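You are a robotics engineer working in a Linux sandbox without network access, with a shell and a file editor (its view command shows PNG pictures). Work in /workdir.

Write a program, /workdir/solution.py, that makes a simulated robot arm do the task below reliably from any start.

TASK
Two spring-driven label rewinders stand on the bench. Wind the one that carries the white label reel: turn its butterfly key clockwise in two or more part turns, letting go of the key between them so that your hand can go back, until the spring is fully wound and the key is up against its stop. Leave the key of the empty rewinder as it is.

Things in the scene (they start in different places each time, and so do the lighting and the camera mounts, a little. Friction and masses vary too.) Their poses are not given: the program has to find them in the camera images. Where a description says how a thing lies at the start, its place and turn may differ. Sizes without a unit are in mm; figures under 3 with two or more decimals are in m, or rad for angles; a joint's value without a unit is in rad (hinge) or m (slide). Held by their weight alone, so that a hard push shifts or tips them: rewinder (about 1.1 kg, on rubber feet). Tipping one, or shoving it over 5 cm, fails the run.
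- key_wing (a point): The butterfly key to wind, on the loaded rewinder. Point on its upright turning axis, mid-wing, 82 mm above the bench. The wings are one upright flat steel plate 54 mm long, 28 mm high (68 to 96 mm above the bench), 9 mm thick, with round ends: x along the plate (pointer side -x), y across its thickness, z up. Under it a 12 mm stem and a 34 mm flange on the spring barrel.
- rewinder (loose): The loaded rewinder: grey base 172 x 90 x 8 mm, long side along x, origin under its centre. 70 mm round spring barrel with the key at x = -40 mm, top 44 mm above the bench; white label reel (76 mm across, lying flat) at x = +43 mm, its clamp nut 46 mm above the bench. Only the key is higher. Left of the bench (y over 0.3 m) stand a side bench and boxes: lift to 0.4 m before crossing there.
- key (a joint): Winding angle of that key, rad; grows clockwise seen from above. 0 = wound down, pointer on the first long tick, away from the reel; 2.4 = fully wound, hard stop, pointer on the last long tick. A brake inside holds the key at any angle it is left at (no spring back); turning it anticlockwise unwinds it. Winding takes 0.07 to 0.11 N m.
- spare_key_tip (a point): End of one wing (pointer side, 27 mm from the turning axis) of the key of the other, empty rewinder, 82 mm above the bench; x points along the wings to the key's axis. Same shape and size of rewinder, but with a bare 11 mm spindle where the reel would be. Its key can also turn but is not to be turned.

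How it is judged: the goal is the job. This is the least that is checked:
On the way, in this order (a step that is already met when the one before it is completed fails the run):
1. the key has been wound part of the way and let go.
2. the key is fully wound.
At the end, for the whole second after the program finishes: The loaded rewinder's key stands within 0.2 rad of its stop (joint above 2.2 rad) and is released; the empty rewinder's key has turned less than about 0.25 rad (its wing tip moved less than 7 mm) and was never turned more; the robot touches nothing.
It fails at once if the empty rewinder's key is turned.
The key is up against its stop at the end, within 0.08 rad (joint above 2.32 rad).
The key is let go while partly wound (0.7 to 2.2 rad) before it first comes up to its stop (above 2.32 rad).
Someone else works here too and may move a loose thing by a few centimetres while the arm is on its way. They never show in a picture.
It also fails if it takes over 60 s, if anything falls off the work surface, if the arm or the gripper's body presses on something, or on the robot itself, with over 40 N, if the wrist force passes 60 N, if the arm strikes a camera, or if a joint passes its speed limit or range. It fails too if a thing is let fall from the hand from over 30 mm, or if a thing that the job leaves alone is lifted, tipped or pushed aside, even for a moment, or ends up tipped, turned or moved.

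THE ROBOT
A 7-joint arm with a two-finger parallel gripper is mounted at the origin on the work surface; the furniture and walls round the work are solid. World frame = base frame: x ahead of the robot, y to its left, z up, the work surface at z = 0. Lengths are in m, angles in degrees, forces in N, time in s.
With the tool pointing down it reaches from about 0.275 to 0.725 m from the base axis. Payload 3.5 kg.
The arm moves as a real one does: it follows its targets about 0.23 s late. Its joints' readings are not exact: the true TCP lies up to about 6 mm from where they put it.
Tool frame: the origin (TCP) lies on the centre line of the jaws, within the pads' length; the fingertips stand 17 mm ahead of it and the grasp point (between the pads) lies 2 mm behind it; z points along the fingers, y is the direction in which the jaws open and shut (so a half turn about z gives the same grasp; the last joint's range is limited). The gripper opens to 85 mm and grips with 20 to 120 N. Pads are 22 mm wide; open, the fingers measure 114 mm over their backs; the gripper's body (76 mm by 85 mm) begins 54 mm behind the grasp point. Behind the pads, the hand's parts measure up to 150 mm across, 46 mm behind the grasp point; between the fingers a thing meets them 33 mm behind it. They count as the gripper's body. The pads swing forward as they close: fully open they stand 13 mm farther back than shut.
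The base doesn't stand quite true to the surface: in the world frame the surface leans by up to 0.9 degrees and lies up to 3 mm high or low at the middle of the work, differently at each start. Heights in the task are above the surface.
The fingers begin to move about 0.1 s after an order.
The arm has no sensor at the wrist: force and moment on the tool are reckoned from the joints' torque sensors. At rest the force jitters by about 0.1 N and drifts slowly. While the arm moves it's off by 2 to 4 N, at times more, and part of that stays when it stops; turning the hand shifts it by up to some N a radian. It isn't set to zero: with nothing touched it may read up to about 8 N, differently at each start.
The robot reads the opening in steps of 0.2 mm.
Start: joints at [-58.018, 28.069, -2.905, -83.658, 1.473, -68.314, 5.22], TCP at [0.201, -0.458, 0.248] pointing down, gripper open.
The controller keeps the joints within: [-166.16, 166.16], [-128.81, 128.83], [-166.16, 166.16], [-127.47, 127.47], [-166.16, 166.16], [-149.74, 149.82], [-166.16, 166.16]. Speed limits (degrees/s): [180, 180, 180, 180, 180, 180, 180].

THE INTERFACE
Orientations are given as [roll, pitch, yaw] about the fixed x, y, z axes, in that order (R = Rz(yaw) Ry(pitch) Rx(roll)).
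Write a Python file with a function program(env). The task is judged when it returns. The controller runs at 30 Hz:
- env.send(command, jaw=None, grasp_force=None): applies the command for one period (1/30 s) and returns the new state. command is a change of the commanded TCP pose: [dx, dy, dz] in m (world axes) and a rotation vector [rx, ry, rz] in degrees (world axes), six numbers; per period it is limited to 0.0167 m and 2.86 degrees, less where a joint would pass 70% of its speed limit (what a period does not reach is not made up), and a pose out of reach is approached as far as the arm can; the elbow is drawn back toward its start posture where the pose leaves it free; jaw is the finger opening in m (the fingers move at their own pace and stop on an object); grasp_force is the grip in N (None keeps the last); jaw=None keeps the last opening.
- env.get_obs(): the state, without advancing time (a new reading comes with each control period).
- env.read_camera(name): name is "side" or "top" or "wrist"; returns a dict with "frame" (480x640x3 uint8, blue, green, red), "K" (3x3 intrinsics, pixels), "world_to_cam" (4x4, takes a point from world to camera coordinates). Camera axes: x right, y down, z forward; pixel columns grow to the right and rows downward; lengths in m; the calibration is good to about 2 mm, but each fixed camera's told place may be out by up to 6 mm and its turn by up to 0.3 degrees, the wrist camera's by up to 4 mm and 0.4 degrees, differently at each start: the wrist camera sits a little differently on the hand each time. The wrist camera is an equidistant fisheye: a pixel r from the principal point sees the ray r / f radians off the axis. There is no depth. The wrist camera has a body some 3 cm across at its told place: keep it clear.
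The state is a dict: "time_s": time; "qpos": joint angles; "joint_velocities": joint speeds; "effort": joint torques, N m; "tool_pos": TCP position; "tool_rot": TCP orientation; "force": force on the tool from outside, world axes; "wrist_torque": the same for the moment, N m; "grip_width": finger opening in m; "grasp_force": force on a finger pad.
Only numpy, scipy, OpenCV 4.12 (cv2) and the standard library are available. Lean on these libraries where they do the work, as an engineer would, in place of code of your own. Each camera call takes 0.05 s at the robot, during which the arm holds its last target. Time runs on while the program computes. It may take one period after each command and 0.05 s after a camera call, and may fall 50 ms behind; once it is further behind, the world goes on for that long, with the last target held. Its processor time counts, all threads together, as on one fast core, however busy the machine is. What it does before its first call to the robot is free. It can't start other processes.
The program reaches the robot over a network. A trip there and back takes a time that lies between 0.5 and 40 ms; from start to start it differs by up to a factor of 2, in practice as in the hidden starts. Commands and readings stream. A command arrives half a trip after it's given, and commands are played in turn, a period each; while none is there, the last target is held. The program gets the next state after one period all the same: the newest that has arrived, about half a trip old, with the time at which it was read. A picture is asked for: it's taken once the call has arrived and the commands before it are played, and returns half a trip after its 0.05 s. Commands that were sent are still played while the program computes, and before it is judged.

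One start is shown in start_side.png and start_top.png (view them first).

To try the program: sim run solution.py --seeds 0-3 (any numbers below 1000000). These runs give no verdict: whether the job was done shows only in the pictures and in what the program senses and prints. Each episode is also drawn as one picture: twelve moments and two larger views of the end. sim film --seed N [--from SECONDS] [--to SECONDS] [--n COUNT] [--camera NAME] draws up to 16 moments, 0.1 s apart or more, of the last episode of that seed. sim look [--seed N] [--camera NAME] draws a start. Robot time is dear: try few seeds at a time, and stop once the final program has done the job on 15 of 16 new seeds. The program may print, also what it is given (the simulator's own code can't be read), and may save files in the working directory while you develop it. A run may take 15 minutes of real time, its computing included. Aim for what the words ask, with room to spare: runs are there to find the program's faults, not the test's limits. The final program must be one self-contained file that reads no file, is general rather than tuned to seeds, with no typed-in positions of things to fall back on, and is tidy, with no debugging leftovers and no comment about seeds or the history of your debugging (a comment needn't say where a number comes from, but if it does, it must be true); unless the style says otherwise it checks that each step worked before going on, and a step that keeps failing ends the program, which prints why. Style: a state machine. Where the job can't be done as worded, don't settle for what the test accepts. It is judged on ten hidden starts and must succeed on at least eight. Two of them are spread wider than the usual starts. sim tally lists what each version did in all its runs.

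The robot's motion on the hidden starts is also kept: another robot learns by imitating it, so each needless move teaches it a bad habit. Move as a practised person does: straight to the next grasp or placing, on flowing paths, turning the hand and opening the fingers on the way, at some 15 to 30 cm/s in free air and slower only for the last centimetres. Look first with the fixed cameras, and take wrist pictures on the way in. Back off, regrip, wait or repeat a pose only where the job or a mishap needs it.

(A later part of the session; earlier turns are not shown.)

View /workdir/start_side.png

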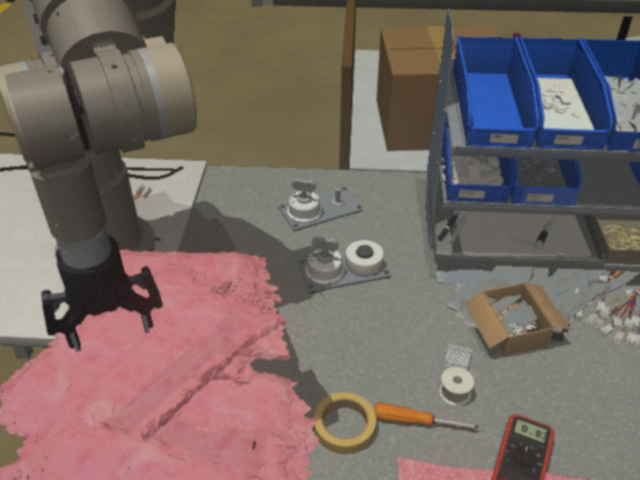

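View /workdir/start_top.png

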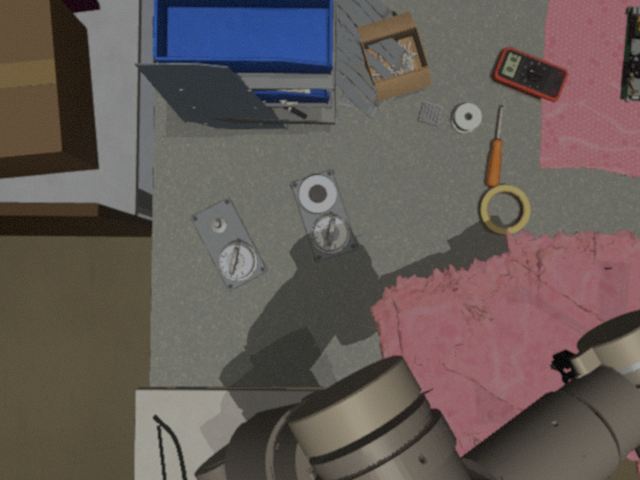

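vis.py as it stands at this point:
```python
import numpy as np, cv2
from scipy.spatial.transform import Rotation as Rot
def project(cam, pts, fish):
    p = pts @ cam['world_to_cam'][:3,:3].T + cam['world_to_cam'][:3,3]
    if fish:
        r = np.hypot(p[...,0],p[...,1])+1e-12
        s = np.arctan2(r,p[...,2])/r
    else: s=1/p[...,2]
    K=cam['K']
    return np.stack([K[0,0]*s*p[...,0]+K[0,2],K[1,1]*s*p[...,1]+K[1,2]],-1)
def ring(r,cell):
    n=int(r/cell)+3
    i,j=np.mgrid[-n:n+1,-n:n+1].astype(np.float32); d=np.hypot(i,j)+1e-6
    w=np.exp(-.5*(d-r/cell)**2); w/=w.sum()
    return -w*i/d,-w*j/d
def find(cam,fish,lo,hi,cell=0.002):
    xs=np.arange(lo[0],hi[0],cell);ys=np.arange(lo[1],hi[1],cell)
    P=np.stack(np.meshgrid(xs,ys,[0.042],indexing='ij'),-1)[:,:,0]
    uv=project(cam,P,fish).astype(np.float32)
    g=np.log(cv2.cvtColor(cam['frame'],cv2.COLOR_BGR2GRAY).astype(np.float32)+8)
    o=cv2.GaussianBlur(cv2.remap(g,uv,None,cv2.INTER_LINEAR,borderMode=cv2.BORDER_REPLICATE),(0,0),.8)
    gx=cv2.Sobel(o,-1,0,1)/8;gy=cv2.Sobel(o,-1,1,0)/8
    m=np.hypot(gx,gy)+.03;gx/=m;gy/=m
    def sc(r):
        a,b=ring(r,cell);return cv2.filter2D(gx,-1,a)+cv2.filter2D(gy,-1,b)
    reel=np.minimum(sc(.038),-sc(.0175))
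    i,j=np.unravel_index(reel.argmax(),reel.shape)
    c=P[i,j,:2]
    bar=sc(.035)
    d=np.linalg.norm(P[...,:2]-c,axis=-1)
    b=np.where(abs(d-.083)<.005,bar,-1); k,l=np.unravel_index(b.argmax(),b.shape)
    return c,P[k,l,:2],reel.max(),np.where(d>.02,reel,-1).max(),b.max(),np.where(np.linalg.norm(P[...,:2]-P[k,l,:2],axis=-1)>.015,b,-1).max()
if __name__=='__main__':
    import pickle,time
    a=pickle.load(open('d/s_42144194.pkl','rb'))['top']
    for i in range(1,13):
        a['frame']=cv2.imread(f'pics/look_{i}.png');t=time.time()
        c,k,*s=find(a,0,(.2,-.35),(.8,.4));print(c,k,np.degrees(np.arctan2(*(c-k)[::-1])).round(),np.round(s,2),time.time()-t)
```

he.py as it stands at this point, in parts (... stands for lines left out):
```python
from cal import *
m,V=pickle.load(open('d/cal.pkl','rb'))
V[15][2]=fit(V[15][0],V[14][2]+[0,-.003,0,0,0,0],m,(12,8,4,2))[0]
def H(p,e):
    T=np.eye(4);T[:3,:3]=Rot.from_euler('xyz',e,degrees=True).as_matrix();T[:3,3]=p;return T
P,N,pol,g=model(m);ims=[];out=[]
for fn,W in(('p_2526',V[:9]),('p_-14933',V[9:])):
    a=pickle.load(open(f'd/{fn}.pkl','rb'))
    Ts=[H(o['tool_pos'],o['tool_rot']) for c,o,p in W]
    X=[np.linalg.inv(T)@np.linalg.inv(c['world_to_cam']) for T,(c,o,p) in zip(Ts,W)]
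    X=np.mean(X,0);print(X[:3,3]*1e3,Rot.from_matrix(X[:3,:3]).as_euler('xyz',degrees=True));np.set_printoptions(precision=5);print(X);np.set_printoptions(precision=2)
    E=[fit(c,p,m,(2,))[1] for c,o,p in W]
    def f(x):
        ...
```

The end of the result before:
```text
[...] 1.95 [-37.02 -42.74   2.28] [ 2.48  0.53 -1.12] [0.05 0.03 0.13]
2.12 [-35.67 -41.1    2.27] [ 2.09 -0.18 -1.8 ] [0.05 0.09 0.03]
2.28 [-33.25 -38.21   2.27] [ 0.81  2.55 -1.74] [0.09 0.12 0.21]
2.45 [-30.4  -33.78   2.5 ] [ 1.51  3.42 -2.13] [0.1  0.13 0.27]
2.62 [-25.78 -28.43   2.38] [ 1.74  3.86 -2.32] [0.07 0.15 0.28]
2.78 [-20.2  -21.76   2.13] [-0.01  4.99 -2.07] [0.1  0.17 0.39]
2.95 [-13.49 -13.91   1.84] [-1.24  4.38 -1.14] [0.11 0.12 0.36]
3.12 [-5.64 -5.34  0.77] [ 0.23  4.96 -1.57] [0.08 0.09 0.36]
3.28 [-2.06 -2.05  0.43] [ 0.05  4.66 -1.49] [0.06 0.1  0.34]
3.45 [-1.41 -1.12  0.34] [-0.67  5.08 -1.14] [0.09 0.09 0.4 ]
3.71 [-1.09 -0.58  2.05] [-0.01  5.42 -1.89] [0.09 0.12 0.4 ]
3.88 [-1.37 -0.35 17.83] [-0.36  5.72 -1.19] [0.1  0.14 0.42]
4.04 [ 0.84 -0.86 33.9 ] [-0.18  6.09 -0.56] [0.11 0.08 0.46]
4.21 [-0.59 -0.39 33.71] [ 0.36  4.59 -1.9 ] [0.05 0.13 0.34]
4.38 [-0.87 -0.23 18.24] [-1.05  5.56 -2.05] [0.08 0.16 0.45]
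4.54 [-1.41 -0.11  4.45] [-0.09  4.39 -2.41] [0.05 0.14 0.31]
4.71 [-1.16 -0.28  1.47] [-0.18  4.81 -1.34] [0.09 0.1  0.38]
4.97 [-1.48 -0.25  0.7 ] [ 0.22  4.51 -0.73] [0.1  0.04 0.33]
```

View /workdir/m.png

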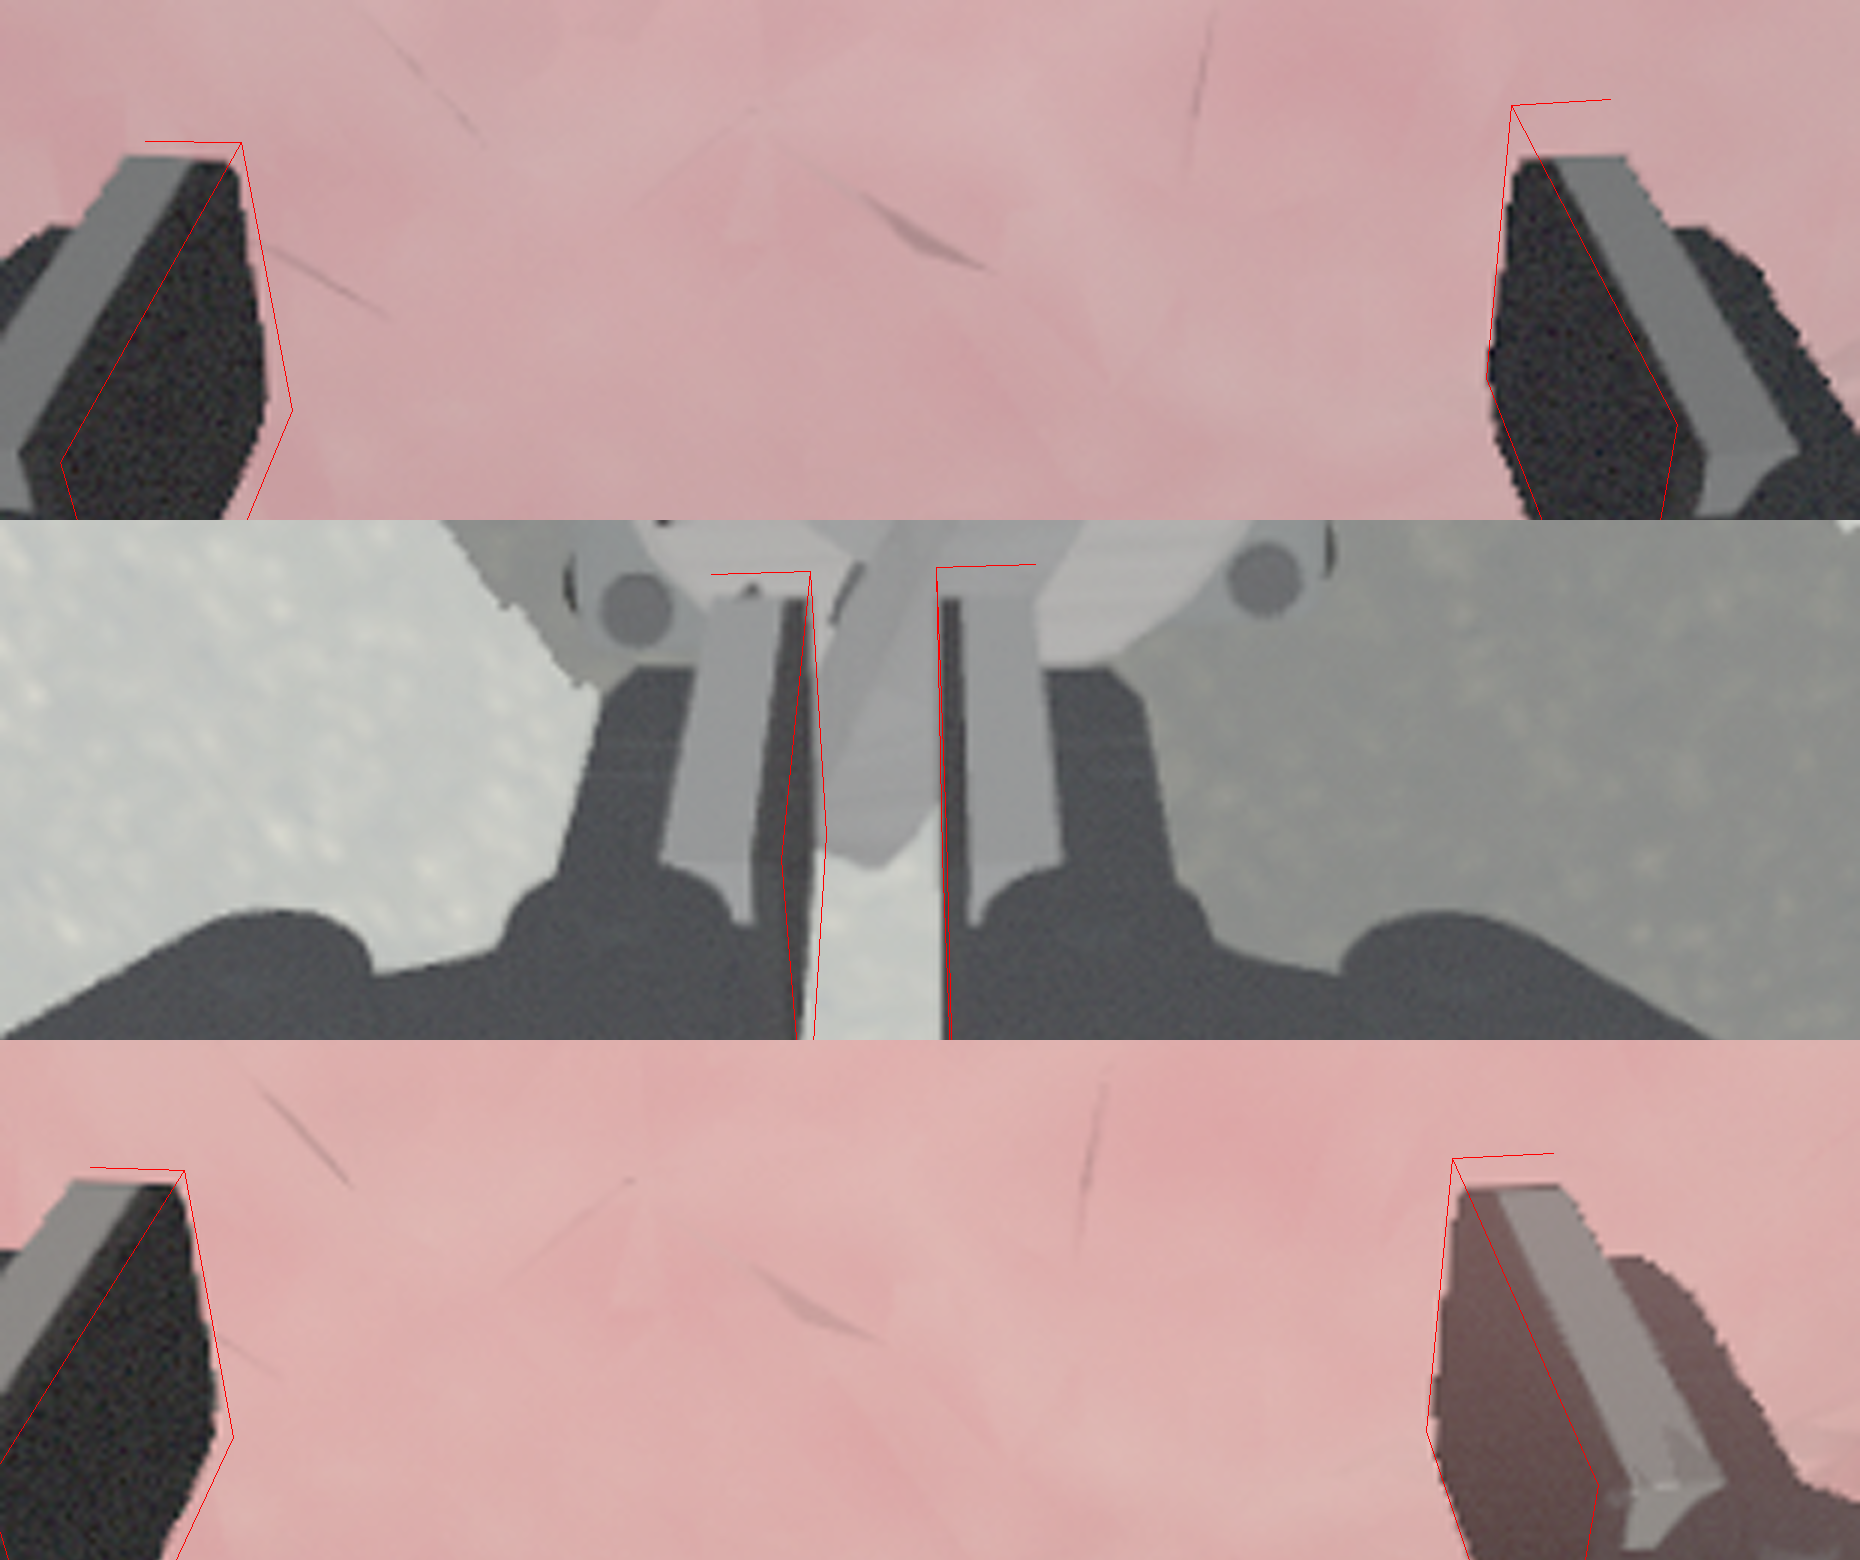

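```bash
cd /workdir; cat > solution.py <<'E'
"""Wind the loaded label rewinder's key up to its stop in two part turns.

A fixed camera finds the rewinder by its reel. The wrist camera, calibrated against the finger
pads, follows it on the way in. The hand winds part of the way, lets go, goes back half a turn
round the key, takes it again and winds until it feels the stop.

Lengths are in m and angles in rad. A pose is [x, y, z, lean about x, lean about y, yaw].
The rewinder's frame has its origin on the bench under the key's axis and x toward the reel.
"""
from collections import deque, namedtuple

import cv2
import numpy as np
from scipy.interpolate import CubicHermiteSpline
from scipy.optimize import least_squares
from scipy.spatial.transform import Rotation

# The rewinder
REEL_X, REEL_RADIUS, REEL_TOP, CORE_RADIUS = 0.083, 0.038, 0.0368, 0.019
NUT_RADIUS, NUT_TOP = 0.017, 0.046
BARREL_RADIUS, BARREL_TOP = 0.035, 0.044
KEY_HEIGHT, KEY_THICKNESS, WING_CENTRE, WING_RADIUS = 0.082, 0.009, 0.013, 0.014
KEY_STOP = 2.4
PART_WOUND = (1.0, 1.95)            # key angles at which the first turn may end

# The robot
PERIOD = 1 / 30
MAX_STEP, MAX_TURN_STEP = 0.0165, np.radians(2.8)
LAG = 0.25                          # from a command to the reading that shows it, s
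PAD_HALF_WIDTH, OPEN_TIP_Z, SHUT_TIP_Z = 0.011, 0.004, 0.017
REACH = 0.73

# The motion
GRASP_HEIGHT, HOVER, LIFT = 0.085, 0.05, 0.08
TRAVEL_SPEED, DESCENT_SPEED = 0.29, 0.09
FREE_TURN_RATE, WIND_RATE, CREEP_RATE = 1.4, 1.1, 0.1
JAW_NEAR, JAW_CLEAR, GRIP_FORCE = 0.055, 0.078, 30.0
STOP_WINDOW, STOP_TORQUE, FORCE_LIMIT = 0.06, 0.2, 25.0
MAX_MISHAPS, TIME_LIMIT = 4, 50.0


# ---------------------------------------------------------------- geometry

def wrap(angle, period=2 * np.pi):
    return (angle + period / 2) % period - period / 2


def rigid(rotation, translation):
    matrix = np.eye(4)
    matrix[:3, :3], matrix[:3, 3] = rotation.as_matrix(), translation
    return matrix


def transform(matrix, points):
    return points @ matrix[:3, :3].T + matrix[:3, 3]


def pose_rotation(pose):
    return Rotation.from_rotvec([pose[3], pose[4], 0]) * Rotation.from_rotvec([0, 0, pose[5]])


def pose_matrix(pose):
    return rigid(pose_rotation(pose), pose[:3])


def hand_rotation(pose):
    return pose_rotation(pose) * Rotation.from_rotvec([np.pi, 0, 0])


def spin(points, angles):
    """The points turned about z by each of the angles: (angles, points, 3)."""
    return points @ Rotation.from_rotvec(np.outer(angles, [0, 0, -1])).as_matrix()


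# ---------------------------------------------------------------- outlines

# Points on edges, the direction along each edge, and the direction to its brighter side.
Outline = namedtuple("Outline", "points along bright")


def join(outlines):
    return Outline(*(np.concatenate(part) for part in zip(*outlines)))


def select(outline, mask):
    return Outline(*(part[mask] for part in outline))


def circle(centre, radius, count, bright_inside):
    angles = (np.arange(count) + 0.5) * 2 * np.pi / count
    out = np.column_stack([np.cos(angles), np.sin(angles), np.zeros(count)])
    return Outline(centre + radius * out, np.cross([0, 0, 1], out), -out if bright_inside else out)


def line(start, end, count, bright):
    along = np.subtract(end, start) / np.linalg.norm(np.subtract(end, start))
    return Outline(np.linspace(start, end, count), np.tile(along, (count, 1)), np.tile(bright, (count, 1)))


def dial_ticks():
    ticks = []
    for index in range(7):
        angle = np.pi - index * KEY_STOP / 6
        out = np.array([np.cos(angle), np.sin(angle), 0])
        side = np.cross([0, 0, 1], out)
        inner = 0.024 if index in (0, 6) else 0.028
        for sign in (-1, 1):
            edge = sign * 0.0009 * side + [0, 0, BARREL_TOP + 0.0003]
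            ticks.append(line(edge + inner * out, edge + 0.030 * out, 2, sign * side))
        ticks.append(line(0.0309 * out - 0.0003 * side + [0, 0, BARREL_TOP + 0.0003],
                          0.0309 * out + 0.0003 * side + [0, 0, BARREL_TOP + 0.0003], 2, out))
    return join(ticks)


def pad_outline(opening):
    """The silhouette of the fully open pads as the wrist camera sees it, in the tool frame."""
    edges, x, z = [], PAD_HALF_WIDTH, OPEN_TIP_Z
    for sign in (-1, 1):
        y, inward = sign * opening / 2, [0, -sign, 0]
        edges += [line([x, y + sign * 0.002, z], [x, y + sign * 0.006, z], 8, [0, 0, 1]),
                  line([x - 0.003, y, z], [-x + 0.003, y, z], 12, inward),
                  line([-x, y, z - 0.004], [-x, y, z - 0.018], 8, inward)]
    return join(edges)


def wing_rims():
    """Rims of both faces of the key: points, directions along the rim, outward directions."""
    angles = np.linspace(-2.0, 2.0, 21)
    rims = []
    for wing in (-1, 1):
        out = np.column_stack([wing * np.cos(angles), np.zeros_like(angles), np.sin(angles)])
        for face in (-1, 1):
            centre = [wing * WING_CENTRE, face * KEY_THICKNESS / 2, KEY_HEIGHT]
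            rims.append(Outline(centre + WING_RADIUS * out, np.cross([0, 1, 0], out), out))
    return join(rims)


REEL = join([circle([REEL_X, 0, REEL_TOP], REEL_RADIUS, 50, True),
             circle([REEL_X, 0, REEL_TOP], CORE_RADIUS, 24, False)])
SCREWS = join([circle([0.04 + x, y, 0.0095], 0.0046, 10, False)
               for x in (-0.078, 0.078) for y in (-0.037, 0.037)])
SKIRT = circle([0, 0, 0.0118], 0.0396, 60, True)
FLANGE = circle([0, 0, 0.0477], 0.0171, 24, False)
BODY = join([SKIRT, SCREWS, FLANGE, dial_ticks()])
REWINDER = join([REEL, BODY])
WINGS = wing_rims()


# ---------------------------------------------------------------- vision

class Picture:
    """One camera frame with its calibration."""

    def __init__(self, shot, fisheye):
        self.gray = cv2.GaussianBlur(shot["frame"].max(axis=2).astype(np.float32), (0, 0), 0.7)
        self.K = np.asarray(shot["K"])
        self.world_to_cam = np.asarray(shot["world_to_cam"])
        self.fisheye = fisheye
        self.tool_to_cam = None     # set, with the opening, where the fingers are in view
        self.opening = 0.0

    def pixels(self, to_cam, points):
        p = transform(to_cam, points)
        if self.fisheye:
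            radius = np.hypot(p[..., 0], p[..., 1]) + 1e-12
            scale = np.arctan2(radius, p[..., 2]) / radius
        else:
            scale = 1 / p[..., 2]
        return p[..., :2] * scale[..., None] * np.diag(self.K)[:2] + self.K[:2, 2]

    def sample(self, pixels):
        return cv2.remap(self.gray, pixels.astype(np.float32), None, cv2.INTER_LINEAR,
                         borderMode=cv2.BORDER_REPLICATE)

    def normals(self, to_cam, outline):
        """Pixels of an outline and its unit normals there, pointing to the brighter side."""
        pixels = self.pixels(to_cam, outline.points)
        along = self.pixels(to_cam, outline.points + 1e-4 * outline.along) - pixels
        bright = self.pixels(to_cam, outline.points + 1e-4 * outline.bright) - pixels
        normals = along[..., ::-1] * [1, -1] / (np.linalg.norm(along, axis=-1, keepdims=True) + 1e-12)
        return pixels, normals * np.sign((normals * bright).sum(axis=-1, keepdims=True))

    def agreement(self, to_cam, outline, step):
        """How well the image's gradient follows the outline's normals, -1 to 1 for each point."""
        pixels, normals = self.normals(to_cam, outline)
        across, along = step * normals, step * normals[..., ::-1] * [1, -1]
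        bright, dark = self.sample(pixels + across), self.sample(pixels - across)
        sideways = self.sample(pixels + along) - self.sample(pixels - along)
        return (bright - dark) / (np.hypot(bright - dark, sideways) + 0.025 * (bright + dark) + 1)

    def unobstructed(self, to_cam, points):
        """Which points lie in the frame and not behind the fingers."""
        pixels = self.pixels(to_cam, points)
        clear = ((pixels > 3) & (pixels < np.array(self.gray.shape[::-1]) - 4)).all(axis=-1)
        if self.tool_to_cam is not None:
            cam_to_tool = np.linalg.inv(self.tool_to_cam)
            tips = crossing(transform(cam_to_tool @ to_cam, points), cam_to_tool[:3, 3], SHUT_TIP_Z)
            clear &= (tips[..., 0] > PAD_HALF_WIDTH) | (abs(tips[..., 1]) < self.opening / 2 - 0.002)
        return clear

    def edges(self, to_cam, outline, reach):
        """The image edge within reach pixels of each outline point: pixel, normal, whether found."""
        pixels, normals = self.normals(to_cam, outline)
        offsets = np.arange(-reach - 1, reach + 1.1, 0.5)
        profile = self.sample(pixels[:, None] + offsets[:, None] * normals[:, None])
        slope, offsets = profile[:, 2:] - profile[:, :-2], offsets[1:-1]
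        peak = (slope * np.exp(-0.5 * (offsets / reach) ** 2))[:, 1:-1].argmax(axis=1) + 1
        rows = np.arange(len(peak))
        before, top, after = (slope[rows, peak + k] for k in (-1, 0, 1))
        shift = np.clip(0.25 * (before - after) / np.minimum(before - 2 * top + after, -1e-6), -0.5, 0.5)
        found = (top > 0.03 * (profile[rows, peak + 1] + 10)) & (top >= before) & (top >= after)
        return pixels + (offsets[peak] + shift)[:, None] * normals, normals, found


def crossing(points, eye, z):
    """Where the lines from the points to the eye cross the plane at height z."""
    return points + (eye - points) * ((z - points[..., 2]) / (eye[2] - points[..., 2]))[..., None]


def fit_outline(picture, outline, to_cam, params, spread, reaches):
    """Adjust params until to_cam(params) lays the outline on the image's edges.

    spread is each parameter's expected distance from zero (inf: free).
    Returns the parameters and which points then lie on an edge.
    """
    for reach in reaches:
        edges, normals, found = picture.edges(to_cam(params), outline, reach)

        def misses(p):
            return ((picture.pixels(to_cam(p), outline.points) - edges) * normals).sum(axis=1)

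        params = least_squares(lambda p: np.r_[misses(p) * found, 0.5 * p / spread], params,
                               loss="soft_l1" if reach > 6 else "cauchy", f_scale=reach / 5,
                               x_scale=[0.001] * 3 + [0.01] * 3, max_nfev=5).x
    return params, found & (abs(misses(params)) < 0.8)


def calibrate_wrist(picture, tool_to_cam, opening):
    """The wrist camera's true mount from where it sees the pads, or None if they aren't found."""
    def mount(p):
        return rigid(Rotation.from_rotvec(p[3:]), p[:3]) @ tool_to_cam

    params, on_edge = fit_outline(picture, pad_outline(opening), mount, np.zeros(6),
                                  np.array([0.003] * 3 + [0.004] * 3), (20, 16, 8, 4, 2))
    return mount(params) if on_edge.mean() > 0.7 else None


def find_reel(picture, low, high, cell=0.002):
    """The centre of the best white ring with a dark core between two corners of the bench."""
    grid = np.stack(np.meshgrid(np.arange(low[0], high[0], cell), np.arange(low[1], high[1], cell),
                                [REEL_TOP + 0.003], indexing="ij"), axis=-1)[:, :, 0]
    plan = cv2.GaussianBlur(np.log(picture.sample(picture.pixels(picture.world_to_cam, grid)) + 8), (0, 0), 0.8)
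    gradient = np.array([cv2.Sobel(plan, -1, 0, 1), cv2.Sobel(plan, -1, 1, 0)]) / 8
    gradient /= np.hypot(*gradient) + 0.03

    def brightening_outward(radius):
        size = int(radius / cell) + 3
        offsets = np.mgrid[-size:size + 1, -size:size + 1].astype(np.float32)
        distance = np.hypot(*offsets) + 1e-6
        weight = np.exp(-0.5 * (distance - radius / cell) ** 2)
        return sum(cv2.filter2D(g, -1, o * weight / (distance * weight.sum())) for g, o in zip(gradient, offsets))

    score = np.minimum(-brightening_outward(REEL_RADIUS), brightening_outward(0.0178))
    best = np.unravel_index(score.argmax(), score.shape)
    return grid[best] if score[best] > 0.4 else None


def find_rewinder(picture, low, high):
    """A rough pose of the loaded rewinder: its reel, then the side on which the barrel stands."""
    reel = find_reel(picture, low, high)
    if reel is None:
        return None
    yaws = np.radians(np.arange(-180, 180, 2.0))
    parts = join([SKIRT, SCREWS, circle([0, 0, BARREL_TOP], BARREL_RADIUS, 30, True)])
    about_reel = Outline(spin(parts.points - [REEL_X, 0, 0], yaws) + [*reel[:2], 0],
                         spin(parts.along, yaws), spin(parts.bright, yaws))
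    pixels_per_m = picture.K[0, 0] / np.linalg.norm(transform(picture.world_to_cam, reel))
    score = picture.agreement(picture.world_to_cam, about_reel, 0.003 * pixels_per_m).mean(axis=1)
    if score.max() < 0.15:
        return None
    yaw = yaws[score.argmax()]
    return np.array([reel[0] - REEL_X * np.cos(yaw), reel[1] - REEL_X * np.sin(yaw), 0, 0, 0, yaw])


def refine_rewinder(picture, pose):
    """The rewinder's exact pose near a guess, or None if the picture doesn't bear it out."""
    def to_cam(p):
        return picture.world_to_cam @ pose_matrix(p)

    points, eye = REWINDER.points, np.linalg.inv(to_cam(pose))[:3, 3]
    seen = picture.unobstructed(to_cam(pose), points)
    for x, radius, top in ((0, BARREL_RADIUS, BARREL_TOP), (REEL_X, REEL_RADIUS, REEL_TOP),
                           (REEL_X, NUT_RADIUS, NUT_TOP)):
        over = crossing(points, eye, top)
        seen &= (points[:, 2] > top - 0.001) | (np.hypot(over[:, 0] - x, over[:, 1]) > radius + 0.001)
    is_reel = (np.arange(len(points)) < len(REEL.points))[seen]
    if is_reel.sum() < 15 or (~is_reel).sum() < 40:
        return None
    pose, on_edge = fit_outline(picture, select(REWINDER, seen), to_cam, pose,
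                                np.array([np.inf, np.inf, 0.02, 0.01, 0.01, np.inf]), (12, 5, 2))
    return pose if on_edge[is_reel].mean() > 0.6 and on_edge[~is_reel].mean() > 0.45 else None


def measure_key(picture, pose):
    """The winding angle at which the wings' rims best match the picture."""
    angles = np.arange(-0.1, KEY_STOP + 0.15, 0.0125)
    rims = Outline(*(spin(part, -angles) for part in WINGS))
    faces = spin(np.sign(WINGS.points) * [0, 1, 0], -angles)
    to_cam = picture.world_to_cam @ pose_matrix(pose)
    to_eye = np.linalg.inv(to_cam)[:3, 3] - rims.points
    seen = ((faces * to_eye).sum(axis=-1) > 0) | ((rims.bright * to_eye).sum(axis=-1) > 0)
    seen &= picture.unobstructed(to_cam, rims.points)
    score = (picture.agreement(to_cam, rims, 1.0) ** 2 * seen).sum(axis=1) / (seen.sum(axis=1) + 10)
    return angles[cv2.GaussianBlur(score[:, None], (1, 5), 1.0).argmax()]


# ---------------------------------------------------------------- motion

class Arm:
    """Streams a reference pose to the robot and trims out its standing position error."""

    def __init__(self, env):
        self.env = env
        self.state = env.get_obs()
        self.clock = self.state["time_s"]
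        self.pose = np.r_[self.state["tool_pos"], 0, 0, np.radians(self.state["tool_rot"][2])]
        self.velocity = np.zeros(6)
        self.sent_position, self.sent_rotation = self.pose[:3].copy(), self.rotation()
        self.recent = deque([self.pose[:3]] * round(2 * LAG / PERIOD), maxlen=round(2 * LAG / PERIOD))
        self.trim = np.zeros(3)
        self.jaw = None
        self.plan([], [], [])

    def rotation(self):
        return Rotation.from_euler("xyz", self.state["tool_rot"], degrees=True)

    def yaw(self):
        return self.pose[5] + wrap(np.radians(self.state["tool_rot"][2]) - self.pose[5])

    def plan(self, durations, poses, velocities):
        """Replace the path by a smooth one from the present motion through the given poses."""
        if not poses:
            durations, poses, velocities = [PERIOD], [self.pose], [np.zeros(6)]
            self.velocity = np.zeros(6)
        times = self.clock + np.r_[0, np.cumsum(durations)]
        self.path = CubicHermiteSpline(times, [self.pose, *poses], [self.velocity, *velocities])
        self.end_time = times[-1]

    def move(self, pose, duration):
        self.plan([duration], [pose], [np.zeros(6)])

    def turn(self, pose, rate, end_rate=0.0, ramp=0.4):
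        """Plan a turn on the spot: speed up, hold the rate, slow down to end_rate."""
        angle = pose[5] - self.pose[5]
        unit = np.r_[np.zeros(5), np.sign(angle)]
        first, last = rate * ramp / 2, (rate + end_rate) * ramp / 2
        if abs(angle) < first + last + 0.05:
            self.plan([2 * ramp], [pose], [end_rate * unit])
        else:
            self.plan([ramp, (abs(angle) - first - last) / rate, ramp],
                      [pose - (abs(angle) - first) * unit, pose - last * unit, pose],
                      [rate * unit, rate * unit, end_rate * unit])

    def time_left(self):
        return self.end_time - self.clock

    def step(self):
        """Play one period of the path, making up gently for time spent on pictures."""
        self.clock += np.clip(self.state["time_s"] + PERIOD - self.clock, PERIOD, 1.4 * PERIOD)
        time = min(self.clock, self.end_time)
        self.pose, self.velocity = self.path(time), self.path(time, 1)

        self.recent.append(self.pose[:3])
        steady = np.ptp(self.recent, axis=0) < 0.012
        error = np.mean(self.recent, axis=0) - self.state["tool_pos"]
        self.trim = np.clip(self.trim + 2.5 * PERIOD * error * steady, -0.004, 0.004)

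        shift = self.pose[:3] + self.trim - self.sent_position
        shift *= MAX_STEP / max(np.linalg.norm(shift), MAX_STEP)
        turn = (hand_rotation(self.pose) * self.sent_rotation.inv()).as_rotvec()
        turn *= MAX_TURN_STEP / max(np.linalg.norm(turn), MAX_TURN_STEP)
        self.sent_position = self.sent_position + shift
        self.sent_rotation = Rotation.from_rotvec(turn) * self.sent_rotation
        self.state = self.env.send([*shift, *np.degrees(turn)], jaw=self.jaw, grasp_force=GRIP_FORCE)

    def run(self, until_left=0.0):
        while self.time_left() > until_left:
            self.step()

    def wait_for(self, condition, timeout):
        deadline = self.clock + timeout
        while not condition() and self.clock < deadline:
            self.step()
        return condition()


# ---------------------------------------------------------------- the job

class GiveUp(Exception):
    pass


class Winder:
    """The state machine: each state is a method that returns the next one."""

    def __init__(self, env):
        self.env, self.arm = env, Arm(env)
        self.tool_to_cam = self.cam_correction = None
        self.rewinder = None        # pose of the loaded rewinder
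        self.key = 0.0              # winding angle of its key
        self.grip_side = 0.0        # hand yaw minus key yaw: a whole number of half turns
        self.let_go_part_wound = False
        self.felt_stop = False
        self.mishaps = 0

    def run(self):
        state = self.locate
        while state is not None:
            if self.arm.clock > TIME_LIMIT:
                raise GiveUp("out of time")
            state = state()

    # -- helpers

    def mishap(self, what):
        self.mishaps += 1
        print(f"{self.arm.clock:.1f} s: {what}")
        if self.mishaps > MAX_MISHAPS:
            raise GiveUp(f"{what}, after {MAX_MISHAPS} other tries")

    def hand_pose(self, key, above=0.0):
        """The hand's pose on the key's axis with the pads parallel to the wings."""
        position = transform(pose_matrix(self.rewinder), np.array([0, 0, GRASP_HEIGHT + above]))
        return np.r_[position, self.rewinder[3:5], self.rewinder[5] - key + self.grip_side]

    def bearing(self):
        """The hand's yaw over the key with the last joint in the middle of its range."""
        return np.arctan2(self.rewinder[1], self.rewinder[0])

    def part_turn_end(self):
        """Half way to the stop, or as near that as leaves the wrist room to go back half a turn."""
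        key = (self.key + KEY_STOP) / 2
        off_centre = self.hand_pose(key)[5] + np.pi / 2 - self.bearing()
        return np.clip(key + off_centre - np.clip(off_centre, -0.7, 0.7), *PART_WOUND)

    def look(self):
        """Update the rewinder's pose and key angle from a wrist picture; False if it isn't seen."""
        picture = Picture(self.env.read_camera("wrist"), fisheye=True)
        picture.world_to_cam = self.cam_correction @ picture.world_to_cam
        picture.tool_to_cam, picture.opening = self.tool_to_cam, self.arm.state["grip_width"]
        pose = refine_rewinder(picture, self.rewinder)
        if pose is None:
            self.arm.step()
            reel = transform(pose_matrix(self.rewinder), np.array([REEL_X, 0, 0]))
            rough = find_rewinder(picture, reel - 0.14, reel + 0.14)
            if rough is None:
                return False
            self.arm.step()
            pose = refine_rewinder(picture, rough)
            if pose is None:
                return False
        self.arm.step()
        pose[5] = self.rewinder[5] + wrap(pose[5] - self.rewinder[5])
        self.rewinder, self.key = pose, measure_key(picture, pose)
        return True

    def open_fingers(self, opening, enough):
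        self.arm.jaw = opening
        if not self.arm.wait_for(lambda: self.arm.state["grip_width"] > enough, 2.0):
            raise GiveUp("the fingers don't open")

    def plan_way_in(self, hover_time):
        """Arrive above the key at hover_time, already coming down, and carry on to the grasp."""
        arm, grasp = self.arm, self.hand_pose(self.key)
        if hover_time > arm.clock + 0.15:
            arm.plan([hover_time - arm.clock, 1.7 * HOVER / DESCENT_SPEED],
                     [self.hand_pose(self.key, HOVER), grasp],
                     [np.array([0, 0, -DESCENT_SPEED, 0, 0, 0]), np.zeros(6)])
        else:
            arm.move(grasp, max(arm.time_left(), 0.3))

    def time_to(self, pose):
        return 1.5 * max(np.linalg.norm(pose[:3] - self.arm.pose[:3]) / TRAVEL_SPEED,
                         abs(pose[5] - self.arm.pose[5]) / FREE_TURN_RATE)

    # -- states

    def locate(self):
        """Calibrate the wrist camera on the pads and find the rewinder with a fixed camera."""
        if self.tool_to_cam is None:
            picture = Picture(self.env.read_camera("wrist"), fisheye=True)
            told = picture.world_to_cam @ rigid(self.arm.rotation(), self.arm.state["tool_pos"])
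            self.tool_to_cam = calibrate_wrist(picture, told, self.arm.state["grip_width"])
            if self.tool_to_cam is None:
                self.mishap("the wrist camera doesn't show the finger pads")
                return self.locate
            self.cam_correction = self.tool_to_cam @ np.linalg.inv(told)
        for name in ("top", "side"):
            pose = find_rewinder(Picture(self.env.read_camera(name), fisheye=False), (0.2, -0.42), (0.8, 0.42))
            if pose is not None and np.hypot(*pose[:2]) < REACH:
                self.rewinder = pose
                turned_hand = pose[5] - np.mean(PART_WOUND)
                self.grip_side = np.pi * round((self.bearing() - np.pi / 2 - turned_hand) / np.pi)
                self.arm.clock = self.env.get_obs()["time_s"]
                return self.approach
        self.mishap("no rewinder with a reel is in sight")
        return self.locate

    def approach(self):
        """Go to the key in one sweep, correcting the path from wrist pictures on the way."""
        arm = self.arm
        hover_time = arm.clock + max(self.time_to(self.hand_pose(self.key, HOVER)), 0.6)
        self.plan_way_in(hover_time)
        arm.jaw = JAW_NEAR
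        seen = False
        for lead in (0.9, 0.3):
            arm.wait_for(lambda: arm.clock >= hover_time - lead, 10.0)
            aim = self.hand_pose(self.key, HOVER)
            seen = self.look()
            jump = self.hand_pose(self.key, HOVER) - aim
            hover_time = max(hover_time, arm.clock + max(3.5 * np.linalg.norm(jump[:3]) ** 0.5, abs(jump[5])))
            self.plan_way_in(hover_time)
        return self.descend if seen else self.search

    def descend(self):
        """Take a last picture before the fingertips pass the top of the key, then go down round it."""
        arm = self.arm
        arm.wait_for(lambda: arm.pose[2] < self.hand_pose(self.key, 0.6 * HOVER)[2], 5.0)
        if not self.look():
            return self.search
        miss = self.hand_pose(self.key) - arm.pose
        if np.hypot(*miss[:2]) > 0.012 or abs(miss[5]) > 0.3:
            self.mishap("the key has moved")
            return self.approach
        self.plan_way_in(arm.clock)
        arm.run()
        return self.grasp

    def search(self):
        """Rise for a wider view of a rewinder that the wrist camera has lost."""
        self.mishap("the wrist camera doesn't show the rewinder")
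        self.arm.move(self.hand_pose(self.key, 0.08 + 0.03 * self.mishaps), 0.9)
        self.arm.run(until_left=-LAG)
        return self.approach if self.look() else self.search

    def grasp(self):
        """Check from close by that the hand is centred on the key, and close on the wings."""
        arm = self.arm
        seen = self.look()
        miss = self.hand_pose(self.key) - arm.pose
        if not seen or np.hypot(*miss[:2]) > 0.008 or abs(miss[5]) > 0.3:
            return self.back_out
        arm.move(self.hand_pose(self.key), 0.25)
        arm.jaw = 0.0
        held = arm.wait_for(lambda: arm.state["grasp_force"] > 0.5 * GRIP_FORCE
                            and arm.state["grip_width"] < KEY_THICKNESS + 0.002, 2.0)
        if not held or arm.state["grip_width"] < KEY_THICKNESS - 0.003:
            return self.back_out
        return self.wind_home if self.let_go_part_wound else self.wind_part

    def back_out(self):
        """Open, rise clear of the key and come in afresh."""
        self.mishap("the key isn't squarely between the fingers")
        self.open_fingers(JAW_CLEAR, JAW_NEAR)
        self.arm.move(self.arm.pose + [0, 0, LIFT, 0, 0, 0], 0.7)
        self.arm.run(until_left=-LAG)
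        return self.approach if self.look() else self.search

    def wind_part(self):
        """The first part turn."""
        arm, force = self.arm, np.array(self.arm.state["force"])
        self.key = self.part_turn_end()
        arm.turn(self.hand_pose(self.key), WIND_RATE)
        if arm.wait_for(lambda: np.linalg.norm(arm.state["force"] - force) > FORCE_LIMIT, arm.time_left() + 0.15):
            arm.plan([], [], [])
            return self.back_out
        return self.go_back

    def go_back(self):
        """Let go and turn the open hand back half a turn, to where the wings fit the pads again."""
        arm = self.arm
        self.open_fingers(JAW_CLEAR, 0.03)
        self.grip_side += np.pi
        arm.turn(self.hand_pose(self.key), FREE_TURN_RATE)
        arm.run(until_left=0.1)
        arm.jaw = JAW_NEAR
        arm.run()
        self.let_go_part_wound = True
        return self.grasp

    def wind_home(self):
        """The last part turn: slow down short of the stop and creep on until it is felt."""
        arm, force = self.arm, np.array(self.arm.state["force"])
        arm.turn(self.hand_pose(KEY_STOP - STOP_WINDOW), WIND_RATE, CREEP_RATE)
        if arm.wait_for(lambda: np.linalg.norm(arm.state["force"] - force) > FORCE_LIMIT, arm.time_left()):
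            arm.plan([], [], [])
            return self.back_out
        arm.plan([2 * STOP_WINDOW / CREEP_RATE], [self.hand_pose(KEY_STOP + STOP_WINDOW)], [arm.velocity])
        arm.run(until_left=-0.5)
        return self.withdraw

    def withdraw(self):
        """Let go, lift clear, and check on the way up that the key stands at its stop."""
        arm = self.arm
        arm.plan([], [], [])
        self.open_fingers(JAW_NEAR, 0.02)
        arm.move(arm.pose + [0, 0, LIFT, 0, 0, 0], 0.8)
        arm.run()
        seen = self.look()
        print(f"key at {self.key:.2f} rad", seen)
        return None


def program(env):
    cv2.setNumThreads(1)
    try:
        Winder(env).run()
    except GiveUp as reason:
        print(f"Giving up: {reason}.")
E
cat > t.py <<'E'
import pickle,time,numpy as np,cv2
from solution import *
cv2.setNumThreads(1)
np.set_printoptions(precision=2,suppress=True,linewidth=200)
sh=lambda p:None if p is None else np.r_[p[:3]*1e3,np.degrees(p[3:])]
a=pickle.load(open('d/s_42144194.pkl','rb'))['top']
for i in range(1,13):
    a['frame']=cv2.imread(f'pics/look_{i}.png');t=time.time();print(sh(find_rewinder(Picture(a,0),(.2,-.42),(.8,.42))),round(time.time()-t,3))
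for fn in('p_2526','p_-14933'):
    a=pickle.load(open(f'd/{fn}.pkl','rb'));o=a['log'][0][0]
    p0=find_rewinder(Picture(a['top'],0),(.2,-.42),(.8,.42));print('top',sh(p0),'side',sh(find_rewinder(Picture(a['side'],0),(.2,-.42),(.8,.42))))
    pic=Picture(a['w0'],1);told=pic.world_to_cam@rigid(Rotation.from_euler('xyz',o['tool_rot'],degrees=True),o['tool_pos'])
    t=time.time();M=calibrate_wrist(pic,told,o['grip_width']);C=M@np.linalg.inv(told);print('cal',C[:3,3]*1e3,Rotation.from_matrix(C[:3,:3]).as_rotvec(degrees=True),time.time()-t)
    for c,o in a['rec']:
        t0=time.time();pic=Picture(c,1);pic.world_to_cam=C@pic.world_to_cam;pic.tool_to_cam=M;pic.opening=o['grip_width']
        p=refine_rewinder(pic,p0);t1=time.time();r=find_rewinder(pic,p0[:2]-.1,p0[:2]+.18);t2=time.time();q=refine_rewinder(pic,r) if r is not None else None
        t3=time.time();k=measure_key(pic,q) if q is not None else None
        print(sh(p),sh(r),sh(q),k,np.array([t1-t0,t2-t1,time.time()-t3])*1e3)
E
OMP_NUM_THREADS=1 python3 t.py
```

```text
[528.18 167.76   0.     0.     0.   -24.  ] 0.068
[ 495.06 -209.65    0.      0.      0.     18.  ] 0.051
[ 458.01 -153.61    0.      0.      0.    -20.  ] 0.055
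[471.47 -67.92   0.     0.     0.   -14.  ] 0.048
[487.06  51.65   0.     0.     0.   -18.  ] 0.05
[589.2  -99.79   0.     0.     0.     4.  ] 0.063
[485.04 138.91   0.     0.     0.    22.  ] 0.065
[ 573.61 -117.98    0.      0.      0.     32.  ] 0.066
[571. 132.   0.   0.   0.   0.] 0.05
[519.19 136.41   0.     0.     0.   -34.  ] 0.049
[479. -44.   0.   0.   0.   0.] 0.049
[ 483.05 -109.1     0.      0.      0.     -2.  ] 0.049
top [523.4   16.38   0.     0.     0.   -26.  ] side [516.72  22.97   0.     0.     0.   -28.  ]
Traceback (most recent call last):
  File "/workdir/t.py", line 13, in <module>
    t=time.time();M=calibrate_wrist(pic,told,o['grip_width']);C=M@np.linalg.inv(told);print('cal',C[:3,3]*1e3,Rotation.from_matrix(C[:3,:3]).as_rotvec(degrees=True),time.time()-t)
                                                                ~^~~~~~~~~~~~~~~~~~~~
ValueError: matmul: Input operand 0 does not have enough dimensions (has 0, gufunc core with signature (n?,k),(k,m?)->(n?,m?) requires 1)
```

```bash
cd /workdir; cat > t2.py <<'E'
import pickle,time,numpy as np,cv2
from solution import *
np.set_printoptions(precision=2,suppress=True,linewidth=200)
ims=[]
for fn in('p_2526','p_-14933'):
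    a=pickle.load(open(f'd/{fn}.pkl','rb'));o=a['log'][0][0]
    pic=Picture(a['w0'],1);told=pic.world_to_cam@rigid(Rotation.from_euler('xyz',o['tool_rot'],degrees=True),o['tool_pos'])
    mount=lambda p:rigid(Rotation.from_rotvec(p[3:]), p[:3]) @ told
    ol=pad_outline(o['grip_width']);p=np.zeros(6)
    for r in(20,16,8,4,2,2,2):
        p,on=fit_outline(pic,ol,mount,p,np.array([0.003] * 3 + [0.004] * 3),(r,));print(p[:3]*1e3,np.degrees(p[3:]),on.mean())
    e,n,f=pic.edges(mount(p),ol,4);u=pic.pixels(mount(p),ol.points);print(((e-u)*n).sum(1)*f)
    S=7;im=(255*(a['w0']['frame'][290:380,170:440]/255)**.5).astype('u1');im=cv2.resize(im,None,fx=S,fy=S,interpolation=cv2.INTER_CUBIC)
    for q in (u-[170,290]+.5)*S:cv2.circle(im,q.astype(int),2,(0,0,255),-1)
    ims.append(im)
cv2.imwrite('m.png',np.vstack(ims))
E
python3 t2.py
```

View /workdir/m.png

```text
[ 1.41  3.05 -2.27] [-0.16 -0.01 -0.2 ] 0.375
[ 1.48  2.21 -1.43] [-0.54 -0.05 -0.21] 0.5714285714285714
[ 1.44  2.28 -1.32] [-0.53 -0.03 -0.21] 0.5892857142857143
[ 1.41  2.48 -0.72] [-0.56 -0.03 -0.24] 0.6964285714285714
[ 1.32  3.19 -0.42] [-0.33 -0.   -0.26] 0.5892857142857143
[ 1.36  3.91 -0.57] [-0.04 -0.02 -0.26] 0.6428571428571429
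[ 1.37  3.93 -0.58] [-0.03 -0.03 -0.26] 0.6607142857142857
[-0.3  -0.18 -0.1   0.    0.02  0.01 -0.01 -0.02 -0.09  0.39  0.04 -0.4   0.17  0.36 -0.01  0.32  0.06 -0.38 -0.79 -0.64 -0.   -2.23 -2.1  -2.48 -2.43 -2.16 -0.   -2.53  0.01  0.03  0.03  0.03  0.01
  0.   -0.02 -0.06 -0.32  0.33  0.   -0.39 -0.    0.3   0.27 -0.01 -0.31  0.21 -0.03 -1.4  -0.   -2.38 -2.35 -0.   -0.   -2.23 -2.18 -2.1 ]
[-2.17  2.25 -1.52] [-0.28 -0.1  -0.03] 0.35714285714285715
[-2.8   1.53 -1.  ] [-0.51  0.06 -0.23] 0.4642857142857143
[-2.33  1.87 -0.81] [-0.42 -0.1  -0.26] 0.6607142857142857
[-1.85  2.72 -0.48] [-0.15 -0.26 -0.29] 0.625
[-2.4   2.68 -0.16] [-0.21 -0.1  -0.35] 0.5892857142857143
[-2.35  3.09 -0.26] [-0.04 -0.1  -0.33] 0.6428571428571429
[-2.38  3.1  -0.32] [-0.04 -0.09 -0.33] 0.6428571428571429
[-0.01 -0.02 -0.06 -0.08 -0.01  0.03  0.12  0.3   0.12  0.13 -0.32  0.15 -0.07 -0.02  0.53  0.06 -0.36  0.08 -0.38 -1.12 -0.   -2.53 -0.   -2.95 -2.65 -2.58 -2.93 -0.   -0.13 -0.08  0.    0.   -0.01
 -0.   -0.02 -0.05  0.36  0.14  0.06 -0.02  0.    0.53  0.19 -0.04 -0.33  0.47  0.23 -0.67 -1.43 -1.47 -1.46 -1.58 -1.52 -1.44 -1.39 -1.51]
```

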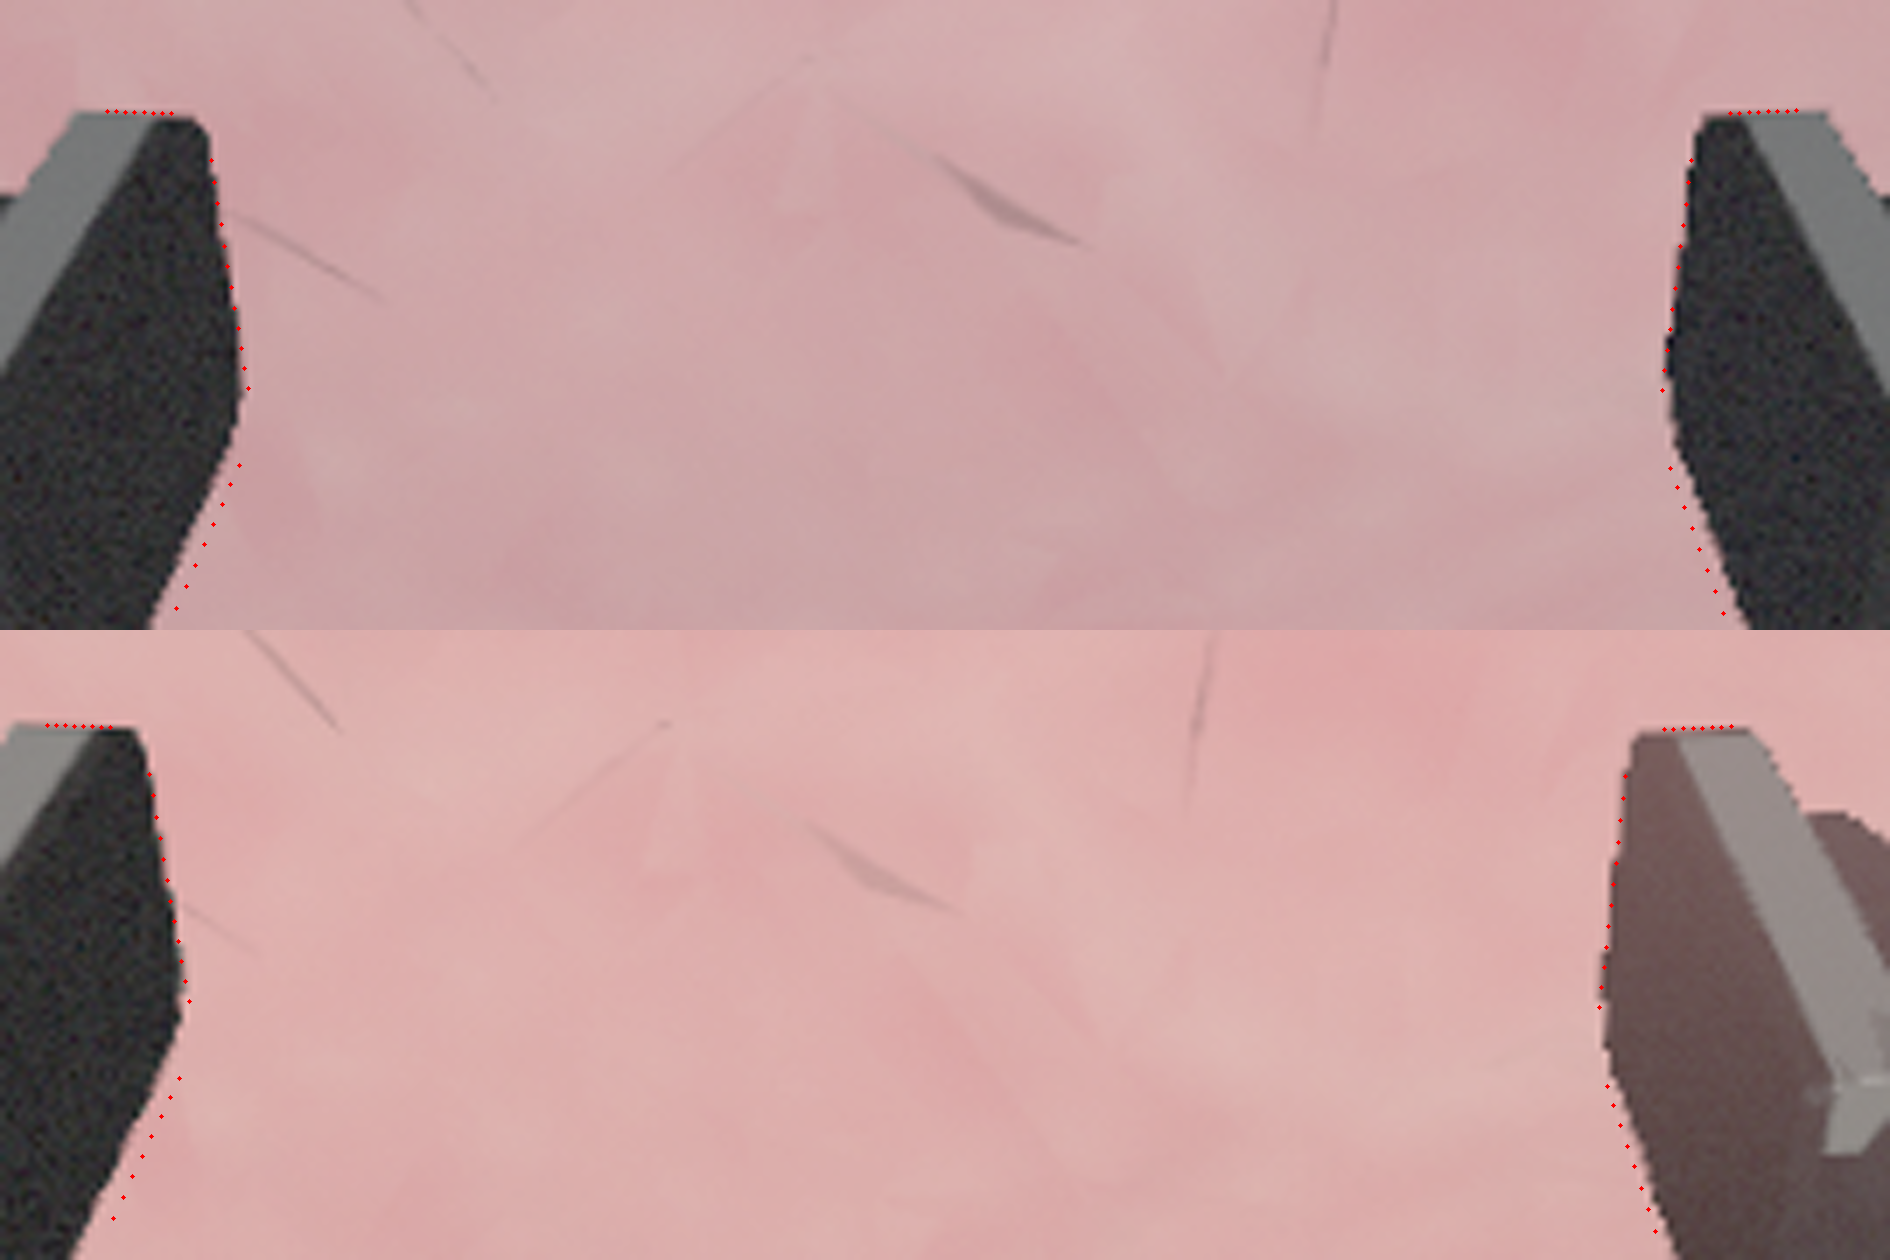

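```bash
cd /workdir; mkdir -p w; for s in $(seq 2 25); do f=$(sim look --seed $s --camera wrist | awk '{print $2}'); cp $f w/$s.png; done
cat > t3.py <<'E'
import pickle,time,numpy as np,cv2
from solution import *
import solution as S
np.set_printoptions(precision=2,suppress=True,linewidth=200)
A=[pickle.load(open(f'd/{fn}.pkl','rb')) for fn in('p_2526','p_-14933')]
a=A[0];o=a['log'][0][0];told=a['w0']['world_to_cam']@rigid(Rotation.from_euler('xyz',o['tool_rot'],degrees=True),o['tool_pos'])
pics=[Picture(x['w0'],1) for x in A]+[Picture({**a['w0'],'frame':cv2.imread(f'w/{s}.png')},1) for s in range(2,26)]
def ol(g):
    z,inset,xf,xn=g/1e3;E=[]
    for s in(-1,1):
        y=s*(.04266+inset);i=[0,-s,0]
        E+=[line([xn,y+s*.002,z],[xn,y+s*.006,z],8,[0,0,1]),line([.007,y,z],[-.005,y,z],12,i),line([-xf,y,z-.006],[-xf,y,z-.018],10,i)]
    return join(E)
C=lambda p:rigid(Rotation.from_rotvec(p[3:]), p[:3])
mount=lambda p:C(p)@told
sp=np.array([.002]*3+[.003]*3)
g=np.array([3.,.2,9.5,11]);P=np.zeros((len(pics),6))
m,V=pickle.load(open('d/cal.pkl','rb'))
views=[];R=[]
for k,x in enumerate(A):
    p0=find_rewinder(Picture(x['top'],0),(.2,-.42),(.8,.42));p0[2]=.004
    for c,o in x['rec'][:8]:
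        pic=Picture(c,1);p=refine_rewinder(pic,p0)
        if p is None:print('miss');continue
        e,n,f=pic.edges(pic.world_to_cam@pose_matrix(p),REWINDER,2);u=pic.pixels(pic.world_to_cam@pose_matrix(p),REWINDER.points);f&=abs(((e-u)*n).sum(1))<.6
        views.append((k,pic,REWINDER.points[f],e[f],n[f]))
    R.append(p)
R=np.array(R)
for it in range(4):
    E=[]
    for i,pic in enumerate(pics):
        P[i],on=fit_outline(pic,ol(g),mount,P[i],sp,(20,16,8,4,3) if it==0 else(3,));E.append(pic.edges(mount(P[i]),ol(g),4))
    def f(x):
        O=ol(x[:4]);Q=x[16:].reshape(-1,6);r=[[(x[3]-11)/.5]]
        for pic,p,(e,n,ok) in zip(pics,Q,E):r+=[np.clip(((pic.pixels(mount(p),O.points)-e)*n).sum(1)*ok,-2,2)/.5,p/sp]
        for k,pic,pts,e,n in views:r.append(((pic.pixels(C(Q[k])@pic.world_to_cam@pose_matrix(x[4+6*k:10+6*k]),pts)-e)*n).sum(1)/6)
        return np.concatenate(r)
    r=least_squares(f,np.r_[g,R.ravel(),P.ravel()],x_scale='jac',max_nfev=8);g=r.x[:4];R=r.x[4:16].reshape(2,6);P=r.x[16:].reshape(-1,6);print(g,r.cost)
print(np.c_[P[:,:3]*1e3,np.degrees(P[:,3:])],P.mean(0)*1e3)
print([round(float((abs(((pic.pixels(mount(p),ol(g).points)-e)*n).sum(1))<.8).mean()),2) for pic,p,(e,n,ok) in zip(pics,P,E)])
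for k,pic,pts,e,n in views:
    pic.world_to_cam=C(P[k])@pic.world_to_cam;p=refine_rewinder(pic,R[k]);print(k,p[:3]*1e3,np.degrees(p[3:]),(transform(pose_matrix(p),np.array([0,0,.085])))*1e3)
E
python3 t3.py
```

```text
miss
miss
miss
miss
miss
miss
miss
miss
miss
Traceback (most recent call last):
  File "/workdir/t3.py", line 28, in <module>
    R=np.array(R)
ValueError: setting an array element with a sequence. The requested array has an inhomogeneous shape after 1 dimensions. The detected shape was (2,) + inhomogeneous part.
```

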